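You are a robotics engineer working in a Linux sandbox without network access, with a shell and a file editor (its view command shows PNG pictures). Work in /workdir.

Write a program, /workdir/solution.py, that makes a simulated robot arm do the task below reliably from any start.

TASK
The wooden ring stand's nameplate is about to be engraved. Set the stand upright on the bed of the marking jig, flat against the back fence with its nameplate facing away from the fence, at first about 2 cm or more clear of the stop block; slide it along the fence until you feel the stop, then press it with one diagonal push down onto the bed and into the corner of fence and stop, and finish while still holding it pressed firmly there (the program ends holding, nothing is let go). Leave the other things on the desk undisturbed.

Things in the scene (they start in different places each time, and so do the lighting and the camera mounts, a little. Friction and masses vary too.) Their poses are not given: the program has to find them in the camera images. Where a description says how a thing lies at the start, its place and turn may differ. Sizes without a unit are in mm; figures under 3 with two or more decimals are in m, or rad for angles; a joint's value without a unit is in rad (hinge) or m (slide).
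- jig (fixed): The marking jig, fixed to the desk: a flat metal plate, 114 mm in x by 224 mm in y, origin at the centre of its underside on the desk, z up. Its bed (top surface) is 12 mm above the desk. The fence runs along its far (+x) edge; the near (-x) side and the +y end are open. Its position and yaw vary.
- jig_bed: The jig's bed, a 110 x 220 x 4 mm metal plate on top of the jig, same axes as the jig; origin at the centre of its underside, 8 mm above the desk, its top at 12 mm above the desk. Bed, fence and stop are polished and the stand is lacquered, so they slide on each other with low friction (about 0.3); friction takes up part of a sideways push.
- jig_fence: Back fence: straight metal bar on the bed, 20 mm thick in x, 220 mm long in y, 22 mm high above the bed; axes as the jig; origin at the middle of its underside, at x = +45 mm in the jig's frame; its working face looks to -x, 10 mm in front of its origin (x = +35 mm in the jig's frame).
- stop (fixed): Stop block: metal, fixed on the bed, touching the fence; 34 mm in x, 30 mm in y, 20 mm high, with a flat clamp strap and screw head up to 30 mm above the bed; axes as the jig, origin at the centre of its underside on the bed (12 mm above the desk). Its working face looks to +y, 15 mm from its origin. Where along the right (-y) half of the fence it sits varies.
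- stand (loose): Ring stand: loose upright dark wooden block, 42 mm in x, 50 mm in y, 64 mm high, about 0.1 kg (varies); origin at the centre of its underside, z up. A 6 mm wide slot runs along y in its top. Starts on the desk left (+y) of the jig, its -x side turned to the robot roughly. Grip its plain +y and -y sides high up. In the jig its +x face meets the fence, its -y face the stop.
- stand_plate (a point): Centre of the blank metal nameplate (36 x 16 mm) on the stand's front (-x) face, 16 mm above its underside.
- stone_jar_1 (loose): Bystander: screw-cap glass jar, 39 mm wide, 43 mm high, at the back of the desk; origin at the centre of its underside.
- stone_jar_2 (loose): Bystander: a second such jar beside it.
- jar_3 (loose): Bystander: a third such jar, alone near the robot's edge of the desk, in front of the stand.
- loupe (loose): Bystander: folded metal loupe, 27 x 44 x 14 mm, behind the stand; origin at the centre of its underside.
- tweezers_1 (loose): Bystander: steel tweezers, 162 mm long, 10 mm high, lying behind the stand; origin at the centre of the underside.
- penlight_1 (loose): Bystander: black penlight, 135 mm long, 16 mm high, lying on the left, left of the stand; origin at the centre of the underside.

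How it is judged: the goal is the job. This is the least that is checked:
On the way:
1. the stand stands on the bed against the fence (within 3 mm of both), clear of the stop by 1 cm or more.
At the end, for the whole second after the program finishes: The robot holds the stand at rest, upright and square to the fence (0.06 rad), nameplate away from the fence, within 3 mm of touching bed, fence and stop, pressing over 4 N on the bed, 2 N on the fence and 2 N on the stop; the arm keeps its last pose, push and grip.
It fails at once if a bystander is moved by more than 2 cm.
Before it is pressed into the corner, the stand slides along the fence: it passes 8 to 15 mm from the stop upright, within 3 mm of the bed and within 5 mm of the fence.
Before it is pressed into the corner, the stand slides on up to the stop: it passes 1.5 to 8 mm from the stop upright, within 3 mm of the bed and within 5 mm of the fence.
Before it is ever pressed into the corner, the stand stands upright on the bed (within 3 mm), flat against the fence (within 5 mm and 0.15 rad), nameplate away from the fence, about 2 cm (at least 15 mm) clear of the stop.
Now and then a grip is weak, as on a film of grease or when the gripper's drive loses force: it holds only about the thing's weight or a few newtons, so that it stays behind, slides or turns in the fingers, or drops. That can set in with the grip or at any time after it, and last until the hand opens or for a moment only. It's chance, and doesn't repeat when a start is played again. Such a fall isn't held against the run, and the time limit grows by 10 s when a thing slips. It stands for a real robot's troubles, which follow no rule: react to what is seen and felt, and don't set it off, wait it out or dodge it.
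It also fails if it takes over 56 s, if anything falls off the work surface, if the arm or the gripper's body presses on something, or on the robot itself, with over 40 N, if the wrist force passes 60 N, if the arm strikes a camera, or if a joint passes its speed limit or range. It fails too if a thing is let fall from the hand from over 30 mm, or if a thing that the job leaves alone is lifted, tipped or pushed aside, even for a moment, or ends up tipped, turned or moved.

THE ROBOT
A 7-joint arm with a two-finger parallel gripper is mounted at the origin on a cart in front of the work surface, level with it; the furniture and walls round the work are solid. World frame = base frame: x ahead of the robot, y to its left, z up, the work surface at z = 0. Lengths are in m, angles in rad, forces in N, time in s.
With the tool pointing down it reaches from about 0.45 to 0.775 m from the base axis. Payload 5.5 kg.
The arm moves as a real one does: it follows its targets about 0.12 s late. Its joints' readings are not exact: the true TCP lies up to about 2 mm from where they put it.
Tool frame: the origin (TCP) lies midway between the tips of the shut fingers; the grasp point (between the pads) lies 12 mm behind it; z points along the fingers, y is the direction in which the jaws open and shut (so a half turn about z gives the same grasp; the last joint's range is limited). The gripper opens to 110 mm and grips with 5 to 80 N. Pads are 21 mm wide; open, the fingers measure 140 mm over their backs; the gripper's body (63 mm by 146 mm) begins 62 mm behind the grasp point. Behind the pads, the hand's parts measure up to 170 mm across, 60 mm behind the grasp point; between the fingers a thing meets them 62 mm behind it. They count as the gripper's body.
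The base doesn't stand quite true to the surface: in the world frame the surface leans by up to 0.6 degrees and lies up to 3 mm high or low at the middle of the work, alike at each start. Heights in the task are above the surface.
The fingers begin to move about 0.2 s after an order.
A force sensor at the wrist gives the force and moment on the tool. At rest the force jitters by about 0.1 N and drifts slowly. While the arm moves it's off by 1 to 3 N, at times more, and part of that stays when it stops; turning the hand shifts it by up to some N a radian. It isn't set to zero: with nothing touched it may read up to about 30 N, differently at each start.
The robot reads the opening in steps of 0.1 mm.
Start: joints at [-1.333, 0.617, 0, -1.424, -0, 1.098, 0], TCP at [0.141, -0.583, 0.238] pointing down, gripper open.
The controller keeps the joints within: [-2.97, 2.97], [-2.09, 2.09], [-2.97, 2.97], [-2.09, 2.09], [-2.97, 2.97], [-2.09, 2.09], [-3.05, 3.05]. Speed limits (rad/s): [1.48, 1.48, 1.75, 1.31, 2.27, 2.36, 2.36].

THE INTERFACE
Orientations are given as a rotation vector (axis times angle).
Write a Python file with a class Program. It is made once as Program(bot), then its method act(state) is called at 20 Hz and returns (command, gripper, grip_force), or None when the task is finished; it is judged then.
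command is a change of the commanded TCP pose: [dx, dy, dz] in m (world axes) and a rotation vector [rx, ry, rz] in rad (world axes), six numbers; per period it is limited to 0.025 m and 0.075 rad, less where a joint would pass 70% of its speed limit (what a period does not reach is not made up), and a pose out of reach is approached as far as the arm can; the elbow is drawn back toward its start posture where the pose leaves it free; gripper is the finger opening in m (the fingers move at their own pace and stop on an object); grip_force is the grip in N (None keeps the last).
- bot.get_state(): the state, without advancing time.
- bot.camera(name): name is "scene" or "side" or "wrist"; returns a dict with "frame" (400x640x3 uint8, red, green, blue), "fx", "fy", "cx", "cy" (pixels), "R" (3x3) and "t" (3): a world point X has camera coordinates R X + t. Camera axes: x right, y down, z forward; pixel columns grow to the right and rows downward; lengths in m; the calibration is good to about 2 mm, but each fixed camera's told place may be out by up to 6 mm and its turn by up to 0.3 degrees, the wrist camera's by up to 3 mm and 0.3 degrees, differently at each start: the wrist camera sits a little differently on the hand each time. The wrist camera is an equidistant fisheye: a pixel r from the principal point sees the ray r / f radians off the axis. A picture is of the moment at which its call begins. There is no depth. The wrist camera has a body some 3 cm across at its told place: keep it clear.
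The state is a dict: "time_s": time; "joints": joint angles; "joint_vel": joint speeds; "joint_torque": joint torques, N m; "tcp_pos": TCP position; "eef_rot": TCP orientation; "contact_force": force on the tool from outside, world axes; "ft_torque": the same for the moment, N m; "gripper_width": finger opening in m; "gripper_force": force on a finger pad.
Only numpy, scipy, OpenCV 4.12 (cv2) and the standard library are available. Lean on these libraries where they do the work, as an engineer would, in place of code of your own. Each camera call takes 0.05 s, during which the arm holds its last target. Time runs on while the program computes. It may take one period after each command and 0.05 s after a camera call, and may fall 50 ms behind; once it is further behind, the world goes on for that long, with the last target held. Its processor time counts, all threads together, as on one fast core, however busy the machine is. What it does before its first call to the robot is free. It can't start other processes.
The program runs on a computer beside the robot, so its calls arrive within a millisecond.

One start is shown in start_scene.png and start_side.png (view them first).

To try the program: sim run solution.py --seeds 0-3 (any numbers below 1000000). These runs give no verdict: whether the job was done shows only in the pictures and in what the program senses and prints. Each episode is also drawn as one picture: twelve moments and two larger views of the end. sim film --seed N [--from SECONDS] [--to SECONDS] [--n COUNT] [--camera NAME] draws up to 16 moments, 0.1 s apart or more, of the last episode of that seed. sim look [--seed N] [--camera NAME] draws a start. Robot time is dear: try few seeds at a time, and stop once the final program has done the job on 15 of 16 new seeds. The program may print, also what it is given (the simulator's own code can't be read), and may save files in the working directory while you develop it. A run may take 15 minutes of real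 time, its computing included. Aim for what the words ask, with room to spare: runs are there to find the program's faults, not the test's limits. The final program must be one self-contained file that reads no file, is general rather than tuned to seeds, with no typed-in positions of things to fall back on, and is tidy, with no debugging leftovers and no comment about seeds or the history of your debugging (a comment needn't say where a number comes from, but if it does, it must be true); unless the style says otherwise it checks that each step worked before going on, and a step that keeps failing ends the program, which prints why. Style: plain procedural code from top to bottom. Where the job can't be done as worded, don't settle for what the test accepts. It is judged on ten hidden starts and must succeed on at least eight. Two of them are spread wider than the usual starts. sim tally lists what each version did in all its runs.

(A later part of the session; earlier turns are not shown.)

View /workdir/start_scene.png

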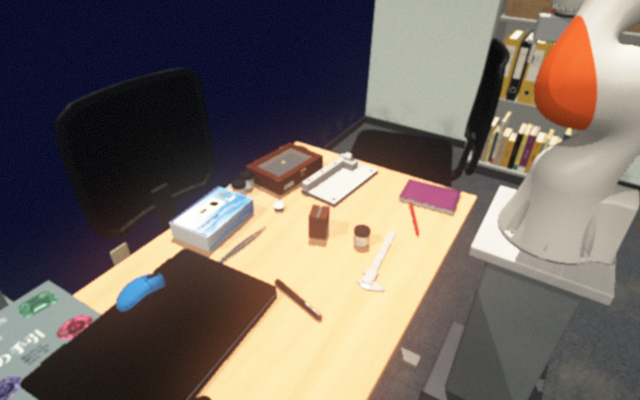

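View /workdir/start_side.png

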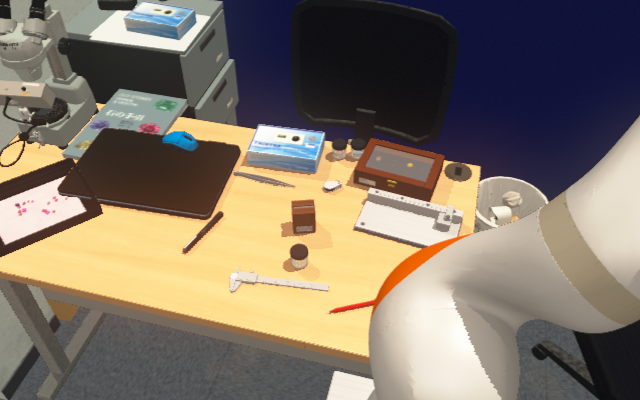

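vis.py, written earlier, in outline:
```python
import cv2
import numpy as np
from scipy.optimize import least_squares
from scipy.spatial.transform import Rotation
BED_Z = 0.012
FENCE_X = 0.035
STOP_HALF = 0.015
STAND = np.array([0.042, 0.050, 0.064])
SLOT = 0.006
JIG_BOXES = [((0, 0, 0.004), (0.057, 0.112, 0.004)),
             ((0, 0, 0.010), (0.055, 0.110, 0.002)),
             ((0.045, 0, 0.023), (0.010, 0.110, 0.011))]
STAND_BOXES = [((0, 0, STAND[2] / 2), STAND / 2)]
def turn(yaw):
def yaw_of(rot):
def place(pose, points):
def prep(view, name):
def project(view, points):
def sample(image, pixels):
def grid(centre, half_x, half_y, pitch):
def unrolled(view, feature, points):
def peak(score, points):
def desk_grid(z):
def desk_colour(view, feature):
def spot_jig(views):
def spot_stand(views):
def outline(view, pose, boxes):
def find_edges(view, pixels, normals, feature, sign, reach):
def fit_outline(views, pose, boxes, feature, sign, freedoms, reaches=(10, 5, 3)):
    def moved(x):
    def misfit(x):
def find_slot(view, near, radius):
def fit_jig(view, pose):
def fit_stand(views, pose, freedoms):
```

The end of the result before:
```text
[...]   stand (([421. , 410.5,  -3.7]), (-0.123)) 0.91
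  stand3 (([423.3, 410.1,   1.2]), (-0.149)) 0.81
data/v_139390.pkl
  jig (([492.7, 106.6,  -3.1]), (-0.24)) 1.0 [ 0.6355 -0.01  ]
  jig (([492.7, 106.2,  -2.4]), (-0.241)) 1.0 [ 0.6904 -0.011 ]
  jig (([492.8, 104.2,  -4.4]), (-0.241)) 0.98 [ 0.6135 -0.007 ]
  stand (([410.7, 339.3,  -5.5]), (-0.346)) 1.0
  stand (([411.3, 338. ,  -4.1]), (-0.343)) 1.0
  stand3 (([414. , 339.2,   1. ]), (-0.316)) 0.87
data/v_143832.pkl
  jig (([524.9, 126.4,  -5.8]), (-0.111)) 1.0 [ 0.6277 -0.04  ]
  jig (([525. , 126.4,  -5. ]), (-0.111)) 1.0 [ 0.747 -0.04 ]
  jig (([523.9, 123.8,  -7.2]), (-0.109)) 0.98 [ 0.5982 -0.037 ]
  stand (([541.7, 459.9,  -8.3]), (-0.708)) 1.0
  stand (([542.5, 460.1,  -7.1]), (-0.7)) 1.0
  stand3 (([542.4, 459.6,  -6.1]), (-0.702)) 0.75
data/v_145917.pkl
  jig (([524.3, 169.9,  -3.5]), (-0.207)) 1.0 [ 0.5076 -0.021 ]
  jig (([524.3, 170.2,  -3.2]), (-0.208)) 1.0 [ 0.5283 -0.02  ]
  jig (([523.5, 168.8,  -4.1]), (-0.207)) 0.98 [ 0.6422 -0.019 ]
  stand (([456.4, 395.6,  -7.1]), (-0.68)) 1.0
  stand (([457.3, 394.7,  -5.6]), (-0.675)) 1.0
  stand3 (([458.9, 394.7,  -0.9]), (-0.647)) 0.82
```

```bash
cd /workdir; cat vis.py > p2.py; cat >> p2.py <<'E'

import pickle
from types import SimpleNamespace
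def down(yaw): return turn(yaw)*Rotation.from_rotvec([0,np.pi,0])
def step(arm,pos,rot=None):
    rot=arm.rot if rot is None else rot
    yield np.r_[pos-arm.pos,(rot*arm.rot.inv()).as_rotvec()],arm.opening,60
    arm.pos,arm.rot,arm.state=pos,rot,arm.bot.get_state()
    arm.log.append((arm.tag,pos,arm.state))
def wait(arm,t):
    for _ in range(round(t*20)): yield from step(arm,arm.pos)
def pol(p): return np.array([np.hypot(*p[:2]),np.arctan2(p[1],p[0]),p[2]])
def move(arm,goal,rot,speed=0.25):
    a,b=pol(arm.pos),pol(goal); r0=arm.rot; rv=(rot*r0.inv()).as_rotvec()
    n=int(20*max(np.linalg.norm((b-a)*[1,max(a[0],b[0]),1])/speed*1.5,np.linalg.norm(rv)*1.5,0.5))
    for s in np.arange(1,n+1)/n:
        s=s*s*(3-2*s); q=a+(b-a)*s
        yield from step(arm,np.array([q[0]*np.cos(q[1]),q[0]*np.sin(q[1]),q[2]]),Rotation.from_rotvec(rv*s)*r0)
    yield from wait(arm,0.3)
def run(bot):
    st=bot.get_state()
    arm=SimpleNamespace(bot=bot,pos=st['tcp_pos'],rot=Rotation.from_rotvec(st['eef_rot']),opening=0.11,log=[],tag='')
    pics=[]
    def look(n='wrist'):
        c=bot.camera(n); pics.append((arm.tag,bot.get_state(),dict(c))); return prep(c,n)
    F=[look('side'),look('scene')]
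    _,jig=spot_jig(F); _,s=spot_stand(F)
    yield from move(arm,place(jig,[-0.03,0,0.16]),down(yaw_of(jig[1])),0.45)
    v=look(); jig,q=fit_jig(v,jig); sc,stop=find_stop(v,jig); print(jig[0],q,sc,stop)
    yield from move(arm,s+[-0.01,0,0.14],down(0))
    v=look(); sc,p=find_slot(v,s,0.03); p,q=fit_stand([v],p,[0,1,2,5]); print(sc,q,p[0],yaw_of(p[1]))
    arm.opening=0.07; R=down(yaw_of(p[1]))
    yield from move(arm,p[0]+[0,0,0.09],R)
    look()
    yield from move(arm,p[0]+[0,0,0.042],R,0.12)
    look()
    arm.tag='close';arm.opening=0.03
    yield from wait(arm,1.0); look()
    arm.tag='lift'
    yield from move(arm,p[0]+[0,0,0.1],R,0.15);look()
    R=down(yaw_of(jig[1])); arm.tag='carry'
    yield from move(arm,place(jig,[0.006,stop+0.055,0.1]),R);look()
    yield from move(arm,place(jig,[0.006,stop+0.055,0.062]),R,0.12)
    yield from wait(arm,0.3);look()
    for tag,d,th in (('bed',[0,0,-1],4),('fence',[1,0,0],5),('stop',[0,-1,0],7)):
        arm.tag=tag; d=jig[1].apply(d); f0=arm.state['contact_force']
        for i in range(200):
            yield from step(arm,arm.pos+d*(0.00025 if tag!='stop' else 0.0004))
            if (f0-arm.state['contact_force'])@d>th: break
        yield from wait(arm,0.7);look()
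    pickle.dump((jig,stop,arm.log,pics),open('/workdir/data/g_%d.pkl'%(abs(F[0]['t'][0])*1e6),'wb'))
class Program:
    def __init__(s,bot): s.g=run(bot)
    def act(s,st): return next(s.g,None)
E
sim run p2.py --seeds 1; cat > t4.py <<'E'
from vis import *
import pickle,glob
np.set_printoptions(suppress=True,linewidth=200)
jig,stop,L,P=pickle.load(open(glob.glob('data/g_*')[0],'rb'))
Ri=jig[1].inv(); f0=[s for t,p,s in L if t==''][-1]['contact_force']
for i,(t,p,s) in enumerate(L):
    if t in('close','bed','fence','stop') and (i%2==0) or i%6==0 and t: print(t,round(s['time_s'],2),(Ri.apply(p-jig[0])*1000).round(2),(Ri.apply(s['tcp_pos']-p)*1000).round(2),Ri.apply(s['contact_force']-f0).round(1),Ri.apply(s['ft_torque']).round(2),round(s['gripper_width']*1000,1),round(s['gripper_force'],1))
I=[c['frame'][...,::-1] for t,s,c in P[4:]]
cv2.imwrite('m.png',np.vstack([np.hstack(I[k:k+3]) for k in (0,3,6)]))
E
python3 t4.py
```

View /workdir/m.png

```text
seed 1: stopped at 1.22 s: the force at the wrist passed 60 N (1.22 s)
  peaks (forces smoothed over 0.04 s; joint_speed as a share of its limit): {'wrist_N': 63.43, 'joint_speed': 0.35}
seed 1 drawn, picture: /workdir/pics/film_9_1.png
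1 run
Traceback (most recent call last):
  File "/workdir/t4.py", line 4, in <module>
    jig,stop,L,P=pickle.load(open(glob.glob('data/g_*')[0],'rb'))
                                  ~~~~~~~~~~~~~~~~~~~~~^^^
IndexError: list index out of range
```

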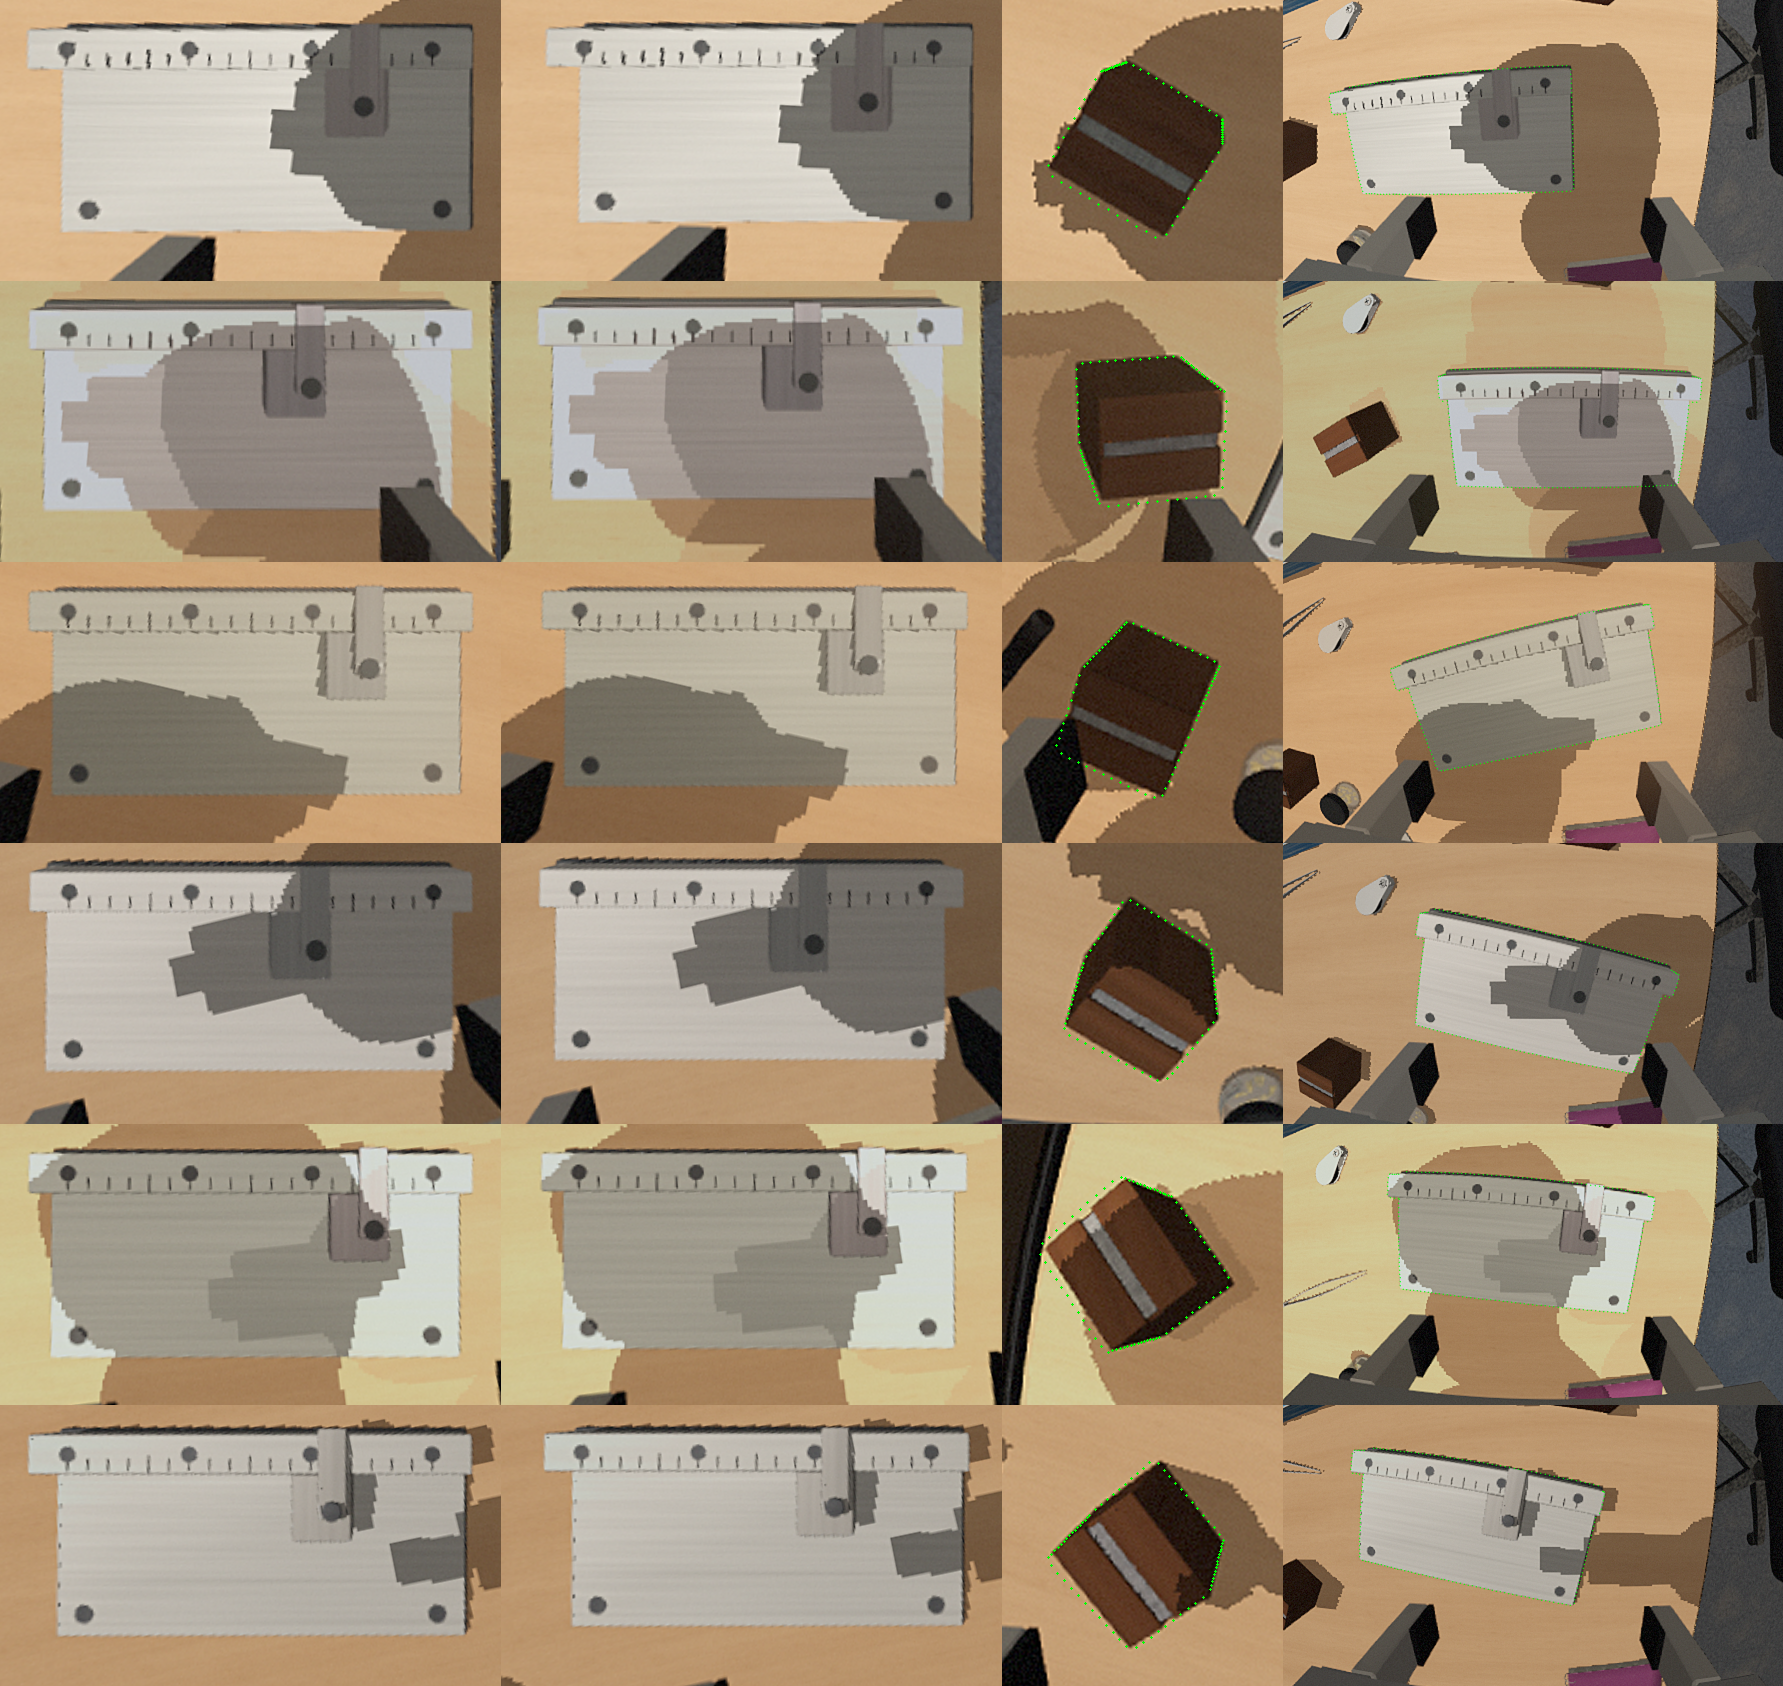

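View /workdir/pics/film_9_1.png

View /workdir/pics/film_8_1.png

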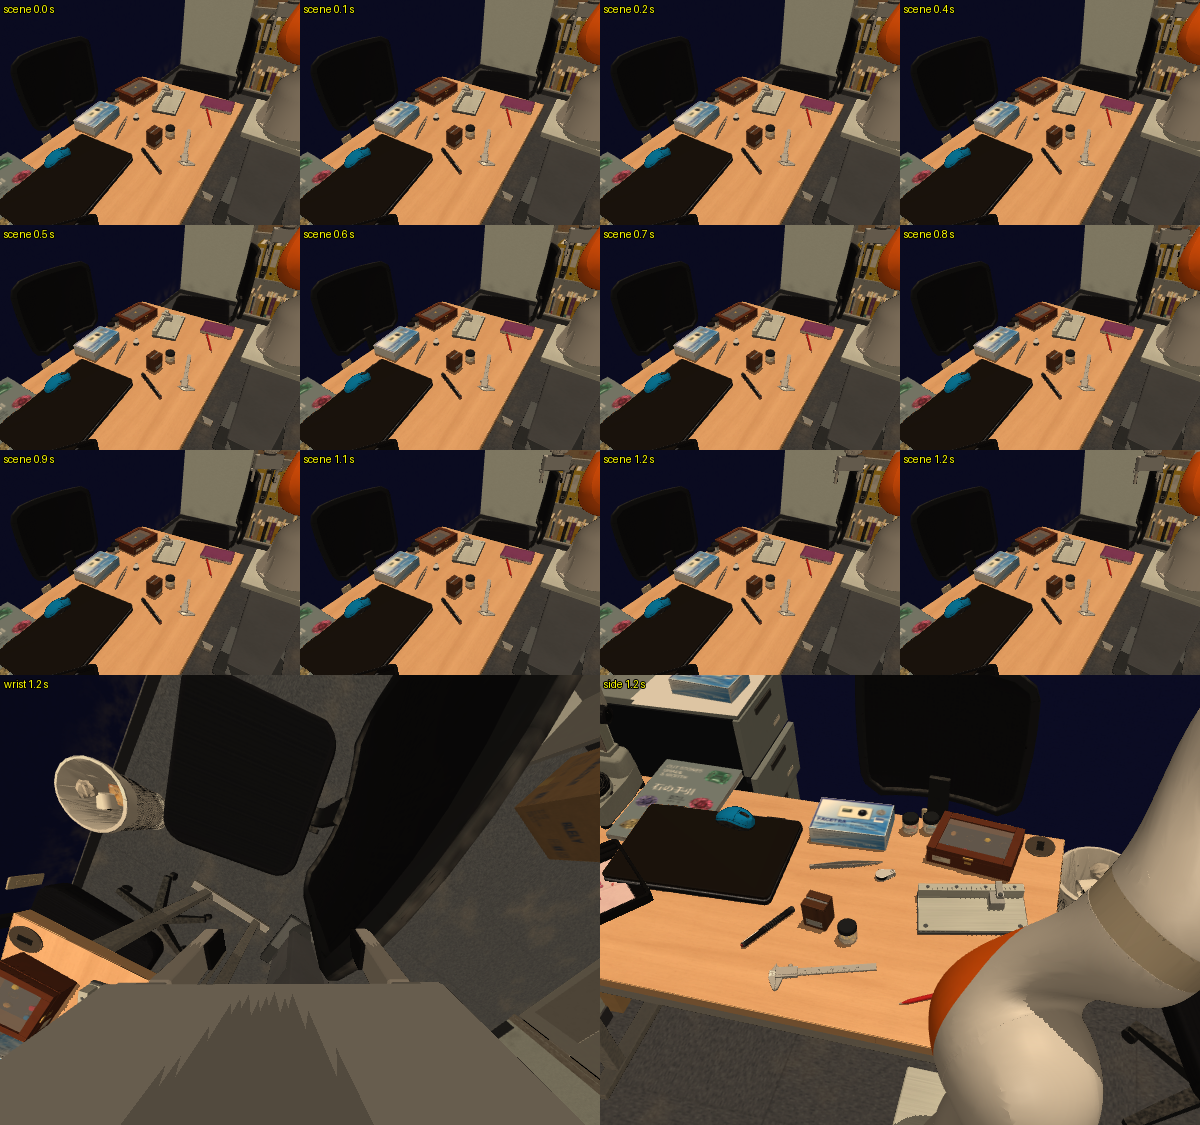

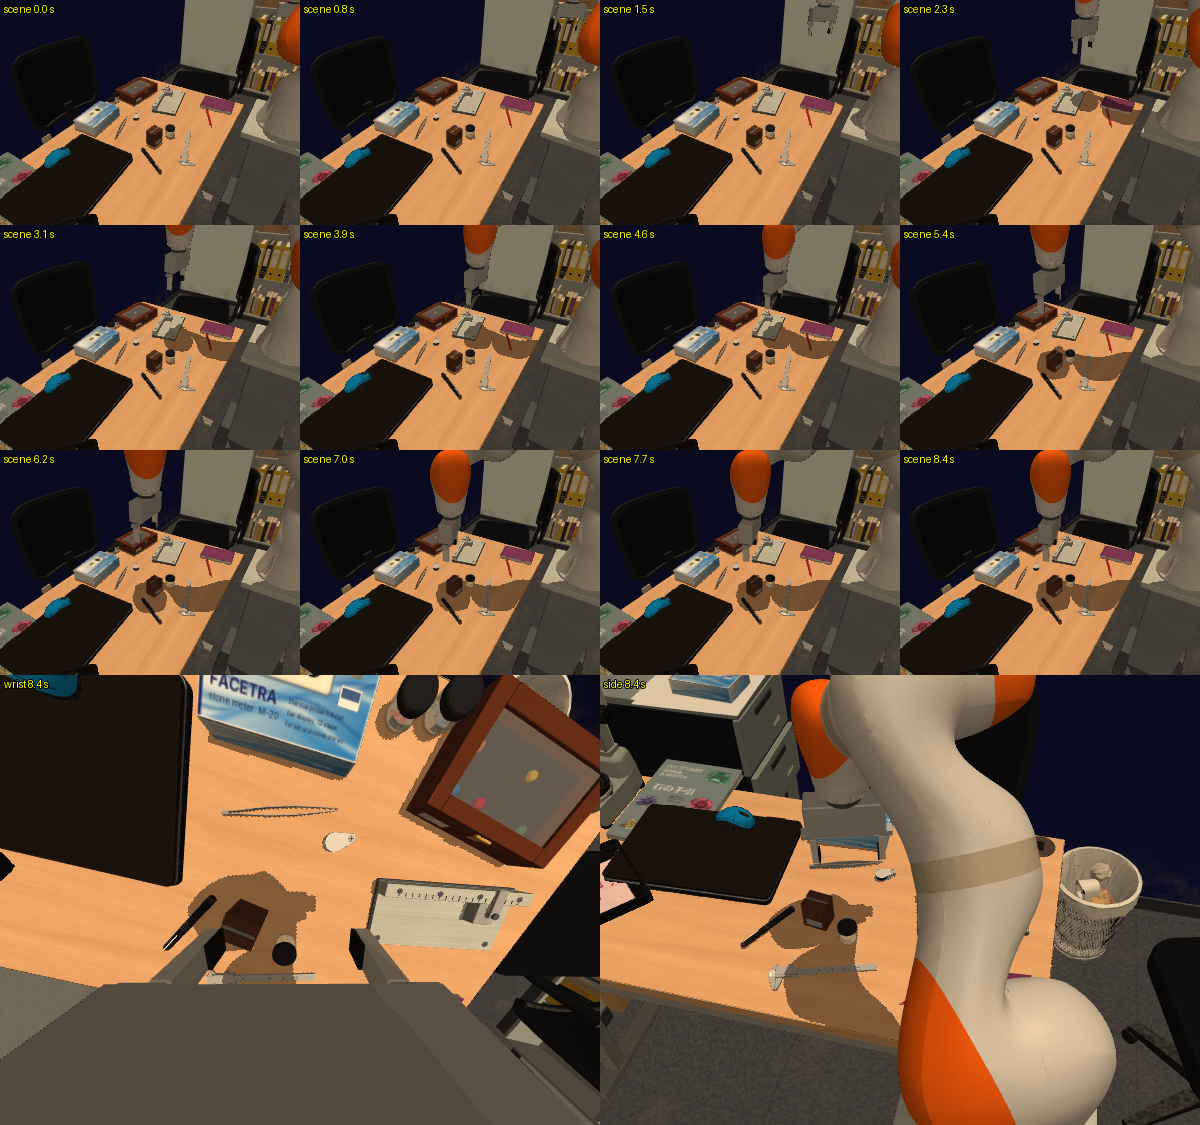

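```bash
cd /workdir; python3 - <<'E'
s=open('p2.py').read()
s=s.replace("    yield from move(arm,place(jig,[-0.03,0,0.16])","    yield from move(arm,arm.pos*[1,1,0]+[0,0,0.34],arm.rot)\n    yield from move(arm,place(jig,[0,0,0.34]),down(yaw_of(jig[1])),0.45)\n    yield from move(arm,place(jig,[-0.03,0,0.16])")
open('p2.py','w').write(s)
E
sim run p2.py --seeds 1; python3 t4.py
```

View /workdir/m.png

```text
seed 1: ran (22.23 s, 0.08 s of it while the program computed)
  peaks (forces smoothed over 0.04 s; joint_speed as a share of its limit): {'wrist_N': 35.66, 'joint_speed': 0.53}
  printed:
    [ 0.51347449  0.11132547 -0.00365205] 0.9888888888888889 0.3733977 -0.03699999999999996
    0.8520188 1.0 [ 0.42314893  0.41030967 -0.00371274] -0.13211920368455116
seed 1 drawn, picture: /workdir/pics/film_10_1.png
1 run
close 9.63 [-21.33 311.6   41.94] [-0. -0.  0.] [ 0.2 -0.1 -0.1] [-0.04 -0.02  0.06] 70.0 0.0
close 9.73 [-21.33 311.6   41.94] [ 0. -0.  0.] [-0.  -0.1  0.1] [-0.03 -0.02  0.04] 70.0 0.0
close 9.83 [-21.33 311.6   41.94] [ 0.01 -0.    0.  ] [-0.7  0.1 -0.6] [0.02 0.02 0.04] 49.8 60.0
close 9.93 [-21.33 311.6   41.94] [-0.   -0.   -0.01] [ 0.2 -0.  -0.2] [-0.02 -0.03  0.07] 49.8 60.0
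close 10.03 [-21.33 311.6   41.94] [-0.01  0.   -0.  ] [ 0.  -0.1 -0.2] [-0.03 -0.03  0.07] 49.8 60.0
close 10.13 [-21.33 311.6   41.94] [ 0. -0. -0.] [-0.1 -0.1 -0.2] [-0.02 -0.04  0.06] 49.8 60.0
close 10.23 [-21.33 311.6   41.94] [-0.    0.   -0.01] [-0.  -0.2 -0.2] [-0.01 -0.04  0.07] 49.8 60.0
close 10.33 [-21.33 311.6   41.94] [ 0.   -0.   -0.01] [ 0.  -0.1 -0.3] [-0.03 -0.03  0.05] 49.8 60.0
close 10.43 [-21.33 311.6   41.94] [-0.   -0.   -0.01] [ 0.1 -0.1 -0.1] [-0.01 -0.03  0.05] 49.8 60.0
close 10.53 [-21.33 311.6   41.94] [-0.   -0.   -0.01] [ 0.1 -0.2 -0.4] [-0.03 -0.03  0.05] 49.8 60.0
lift 10.68 [-21.33 311.6   46.99] [-0.09 -0.05 -4.49] [-0.4 -0.5 -2.5] [-0.04 -0.01  0.06] 49.8 60.0
lift 10.98 [-21.33 311.6   89.35] [ -0.01  -0.   -15.62] [ 0.2 -0.7 -0.3] [-0.03 -0.04  0.04] 49.8 60.0
lift 11.28 [-21.33 311.6   99.94] [ 0.1   0.05 -0.62] [ 0.1 -0.1 -0.8] [-0.04  0.    0.06] 49.8 60.0
carry 11.63 [-19.31 306.12  99.94] [-1.66  4.35 -0.05] [-1.   0.8 -1.3] [0.03 0.02 0.06] 49.8 60.0
carry 11.93 [ -6.82 267.67  99.95] [-5.1  16.69 -0.05] [ 0.3  0.2 -0.3] [ 0.03 -0.01  0.05] 49.8 60.0
carry 12.23 [  7.37 204.74  99.96] [-4.56 24.06 -0.05] [ 0.1  1.6 -0.8] [-0.01 -0.03  0.07] 49.8 60.0
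carry 12.53 [ 14.51 133.08  99.98] [-1.48 25.64 -0.04] [-0.4 -0.5 -0.2] [-0.04 -0.03  0.06] 49.8 60.0
carry 12.83 [12.88 68.96 99.99] [ 1.39 21.46 -0.04] [ 0.5 -0.4 -0.9] [-0.06 -0.02  0.08] 49.8 60.0
carry 13.13 [  7.6   27.11 100.  ] [ 1.88 12.24 -0.04] [ 0.6  0.4 -0.2] [-0.08 -0.03  0.07] 49.8 60.0
carry 13.43 [  6.  18. 100.] [ 0.1   0.68 -0.04] [-0.3 -0.4 -1.3] [-0.06 -0.02  0.06] 49.8 60.0
carry 13.78 [ 6.   18.   96.05] [0.01 0.   3.44] [-0.1 -0.1 -0.1] [-0.03 -0.04  0.06] 49.8 60.0
carry 14.08 [ 6.   18.   65.95] [ 0.02  0.   10.34] [ 0.7 -0.3 -1.5] [-0.03 -0.02  0.07] 49.8 60.0
carry 14.38 [ 6. 18. 62.] [-0.1  -0.    0.16] [-0.3 -0.  -1.2] [-0.02 -0.02  0.06] 49.8 60.0
carry 14.68 [ 6. 18. 62.] [-0.04 -0.   -0.03] [-0.2  0.1 -1.3] [-0.02 -0.01  0.07] 49.8 60.0
bed 14.93 [ 6.  18.  61.5] [-0.03  0.    0.37] [-0.2  0.1 -1.2] [-0.01 -0.02  0.08] 49.8 60.0
bed 15.03 [ 6. 18. 61.] [-0.03 -0.    0.48] [-0.2 -0.3 -1.1] [-0.04 -0.02  0.08] 49.8 60.0
bed 15.13 [ 6.  18.  60.5] [-0.04  0.    0.5 ] [-0.2 -0.1 -1.1] [-0.03 -0.03  0.07] 49.8 60.0
bed 15.23 [ 6. 18. 60.] [-0.04  0.    0.5 ] [-0.3  0.1 -1.2] [-0.01 -0.02  0.06] 49.8 60.0
bed 15.33 [ 6.  18.  59.5] [-0.04 -0.    0.5 ] [-0.1 -0.1 -1.4] [-0.03 -0.02  0.07] 49.8 60.0
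bed 15.43 [ 6. 18. 59.] [-0.04 -0.    0.51] [-0.2 -0.2 -0.9] [-0.02 -0.03  0.06] 49.8 60.0
bed 15.53 [ 6.  18.  58.5] [-0.04 -0.    0.51] [-0.1  0.1 -1.3] [-0.03 -0.03  0.06] 49.8 60.0
bed 15.63 [ 6. 18. 58.] [-0.04 -0.    0.5 ] [-0.2 -0.1 -1.4] [-0.03 -0.05  0.06] 49.8 60.0
bed 15.73 [ 6.  18.  57.5] [-0.04 -0.    0.5 ] [-0.   0.2 -1.5] [-0.03 -0.03  0.06] 49.8 60.0
bed 15.83 [ 6. 18. 57.] [-0.04 -0.    0.5 ] [-0.1 -0.1 -1.3] [-0.02 -0.03  0.06] 49.8 60.0
bed 15.93 [ 6.  18.  56.5] [-0.04  0.    0.51] [-0.2  0.1 -1.2] [-0.03 -0.03  0.06] 49.8 60.0
bed 16.03 [ 6. 18. 56.] [-0.04 -0.    0.51] [-0.5 -0.  -1.3] [-0.02 -0.02  0.07] 49.8 60.0
bed 16.13 [ 6.  18.  55.5] [-0.04 -0.    0.5 ] [-0.5 -0.  -1.3] [-0.03 -0.02  0.07] 49.8 60.0
bed 16.23 [ 6. 18. 55.] [-0.04 -0.    0.5 ] [-0.2  0.1 -1.2] [-0.03 -0.04  0.06] 49.8 60.0
bed 16.33 [ 6.  18.  54.5] [-0.04  0.    0.51] [-0.1  0.  -1.1] [-0.01 -0.02  0.05] 49.8 60.0
bed 16.43 [ 6. 18. 54.] [-0.04 -0.    0.51] [-0.1  0.  -1.1] [-0.02 -0.02  0.05] 49.8 60.0
bed 16.53 [ 6.  18.  53.5] [-0.04  0.    0.5 ] [-0.2  0.1 -1.3] [-0.02 -0.03  0.08] 49.8 60.0
bed 16.63 [ 6. 18. 53.] [-0.04  0.    0.5 ] [-0.   0.  -1.3] [-0.02 -0.03  0.07] 49.8 60.0
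bed 16.73 [ 6.  18.  52.5] [-0.04 -0.    0.51] [-0.   0.1 -1.2] [-0.02 -0.02  0.06] 49.8 60.0
bed 16.83 [ 6. 18. 52.] [-0.04 -0.    0.5 ] [-0.   0.1 -1.5] [-0.04 -0.02  0.07] 49.8 60.0
bed 16.93 [ 6.  18.  51.5] [-0.04  0.    0.5 ] [ 0. -0. -1.] [-0.01 -0.01  0.07] 49.8 60.0
bed 17.03 [ 6.   18.   51.25] [-0.01 -0.03  0.51] [-3.4 -1.  18. ] [0.17 0.55 0.11] 49.8 60.0
bed 17.13 [ 6.   18.   51.25] [ 0.24 -0.02  0.48] [-4.1 -0.8 20.9] [0.23 0.61 0.1 ] 49.8 60.0
bed 17.23 [ 6.   18.   51.25] [ 0.26 -0.02  0.48] [-4.4 -1.  21.8] [0.26 0.7  0.12] 49.8 60.0
bed 17.33 [ 6.   18.   51.25] [ 0.26 -0.02  0.48] [-4.7 -0.8 21.8] [0.24 0.71 0.12] 49.8 60.0
bed 17.43 [ 6.   18.   51.25] [ 0.26 -0.02  0.47] [-4.5 -0.8 21.9] [0.23 0.7  0.11] 49.8 60.0
bed 17.53 [ 6.   18.   51.25] [ 0.26 -0.02  0.48] [-4.5 -1.  21.8] [0.22 0.7  0.11] 49.8 60.0
bed 17.63 [ 6.   18.   51.25] [ 0.26 -0.02  0.48] [-4.5 -0.9 21.8] [0.24 0.7  0.12] 49.8 60.0
fence 17.78 [ 6.25 18.   51.25] [ 0.01 -0.02  0.47] [-4.7 -0.9 22.1] [0.22 0.76 0.13] 49.8 60.0
fence 17.88 [ 6.75 18.   51.25] [-0.19 -0.01  0.47] [-3.7 -0.6 21.2] [0.26 0.61 0.1 ] 49.8 60.0
fence 17.98 [ 7.25 18.   51.25] [-0.24  0.    0.47] [-3.9 -0.5 20.6] [0.3  0.58 0.11] 49.8 60.0
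fence 18.08 [ 7.75 18.   51.25] [-0.25  0.    0.46] [-3.7 -0.6 20.5] [0.3  0.57 0.11] 49.8 60.0
fence 18.18 [ 8.25 18.   51.25] [-0.25  0.01  0.46] [-3.8 -0.5 20.6] [0.31 0.57 0.1 ] 49.8 60.0
fence 18.28 [ 8.75 18.   51.25] [-0.25  0.01  0.46] [-3.8 -0.5 20.6] [0.31 0.56 0.11] 49.8 60.0
fence 18.38 [ 9.25 18.   51.25] [-0.25  0.01  0.46] [-3.8 -0.5 20.3] [0.31 0.57 0.12] 49.8 60.0
fence 18.48 [ 9.75 18.   51.25] [-0.25  0.01  0.46] [-4.  -0.5 20.1] [0.3  0.56 0.11] 49.8 60.0
fence 18.58 [10.25 18.   51.25] [-0.26  0.01  0.45] [-3.9 -0.5 20. ] [0.3  0.56 0.11] 49.8 60.0
fence 18.68 [10.75 18.   51.25] [-0.26  0.01  0.45] [-3.7 -0.7 20. ] [0.3  0.57 0.1 ] 49.8 60.0
fence 18.78 [11.25 18.   51.25] [-0.26  0.01  0.46] [-4.  -0.3 19.8] [0.3  0.56 0.11] 49.8 60.0
fence 18.88 [11.75 18.   51.25] [-0.26  0.01  0.45] [-3.8 -0.6 19.7] [0.28 0.56 0.09] 49.8 60.0
fence 18.98 [12.25 18.   51.25] [-0.27  0.01  0.45] [-3.9 -0.5 19.4] [0.28 0.56 0.11] 49.8 60.0
fence 19.08 [12.75 18.   51.25] [-0.27  0.01  0.45] [-3.7 -0.7 19.3] [0.29 0.56 0.11] 49.8 60.0
fence 19.18 [13.25 18.   51.25] [-0.44  0.01  0.44] [-8.4 -0.8 24.3] [0.33 1.41 0.04] 49.8 60.0
fence 19.28 [13.5  18.   51.25] [-0.56  0.    0.45] [-13.2  -0.6  30. ] [ 0.37  2.45 -0.03] 49.8 60.0
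fence 19.38 [13.5  18.   51.25] [-0.52  0.01  0.45] [-14.9  -0.6  32. ] [ 0.38  2.8  -0.05] 49.8 60.0
fence 19.48 [13.5  18.   51.25] [-0.51  0.01  0.46] [-15.2  -0.8  32.1] [ 0.4   2.84 -0.06] 49.8 60.0
fence 19.58 [13.5  18.   51.25] [-0.51  0.01  0.45] [-15.2  -0.6  32.1] [ 0.39  2.84 -0.1 ] 49.8 60.0
fence 19.68 [13.5  18.   51.25] [-0.51  0.01  0.46] [-15.3  -0.6  32. ] [ 0.39  2.84 -0.08] 49.8 60.0
fence 19.78 [13.5  18.   51.25] [-0.51  0.01  0.45] [-15.3  -0.6  32.2] [ 0.38  2.86 -0.08] 49.8 60.0
fence 19.88 [13.5  18.   51.25] [-0.51  0.01  0.46] [-15.2  -0.6  32.2] [ 0.38  2.86 -0.08] 49.8 60.0
stop 20.03 [13.5  17.6  51.25] [-0.51  0.39  0.46] [-15.3  -0.2  32. ] [ 0.49  2.86 -0.09] 49.8 60.0
stop 20.13 [13.5  16.8  51.25] [-0.51  1.    0.45] [-15.3   5.   31.2] [ 1.69  2.82 -0.09] 49.8 60.0
stop 20.23 [13.5  16.4  51.25] [-0.51  1.16  0.42] [-14.9  10.2  30.2] [ 2.85  2.76 -0.12] 49.8 60.0
stop 20.33 [13.5  16.4  51.25] [-0.51  0.9   0.42] [-15.    9.9  30. ] [ 2.91  2.75 -0.12] 49.8 60.0
stop 20.43 [13.5  16.4  51.25] [-0.51  0.87  0.42] [-15.   10.2  29.9] [ 2.91  2.74 -0.13] 49.8 60.0
stop 20.53 [13.5  16.4  51.25] [-0.51  0.88  0.42] [-15.   10.4  30.1] [ 2.95  2.75 -0.11] 49.8 60.0
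stop 20.63 [13.5  16.4  51.25] [-0.52  0.86  0.42] [-14.9  10.5  30.1] [ 3.01  2.73 -0.11] 49.8 60.0
stop 20.73 [13.5  16.4  51.25] [-0.52  0.86  0.42] [-15.   10.4  30.2] [ 3.01  2.74 -0.1 ] 49.8 60.0
stop 20.83 [13.5  16.4  51.25] [-0.52  0.86  0.42] [-15.   10.4  30.1] [ 3.    2.76 -0.09] 49.8 60.0
```

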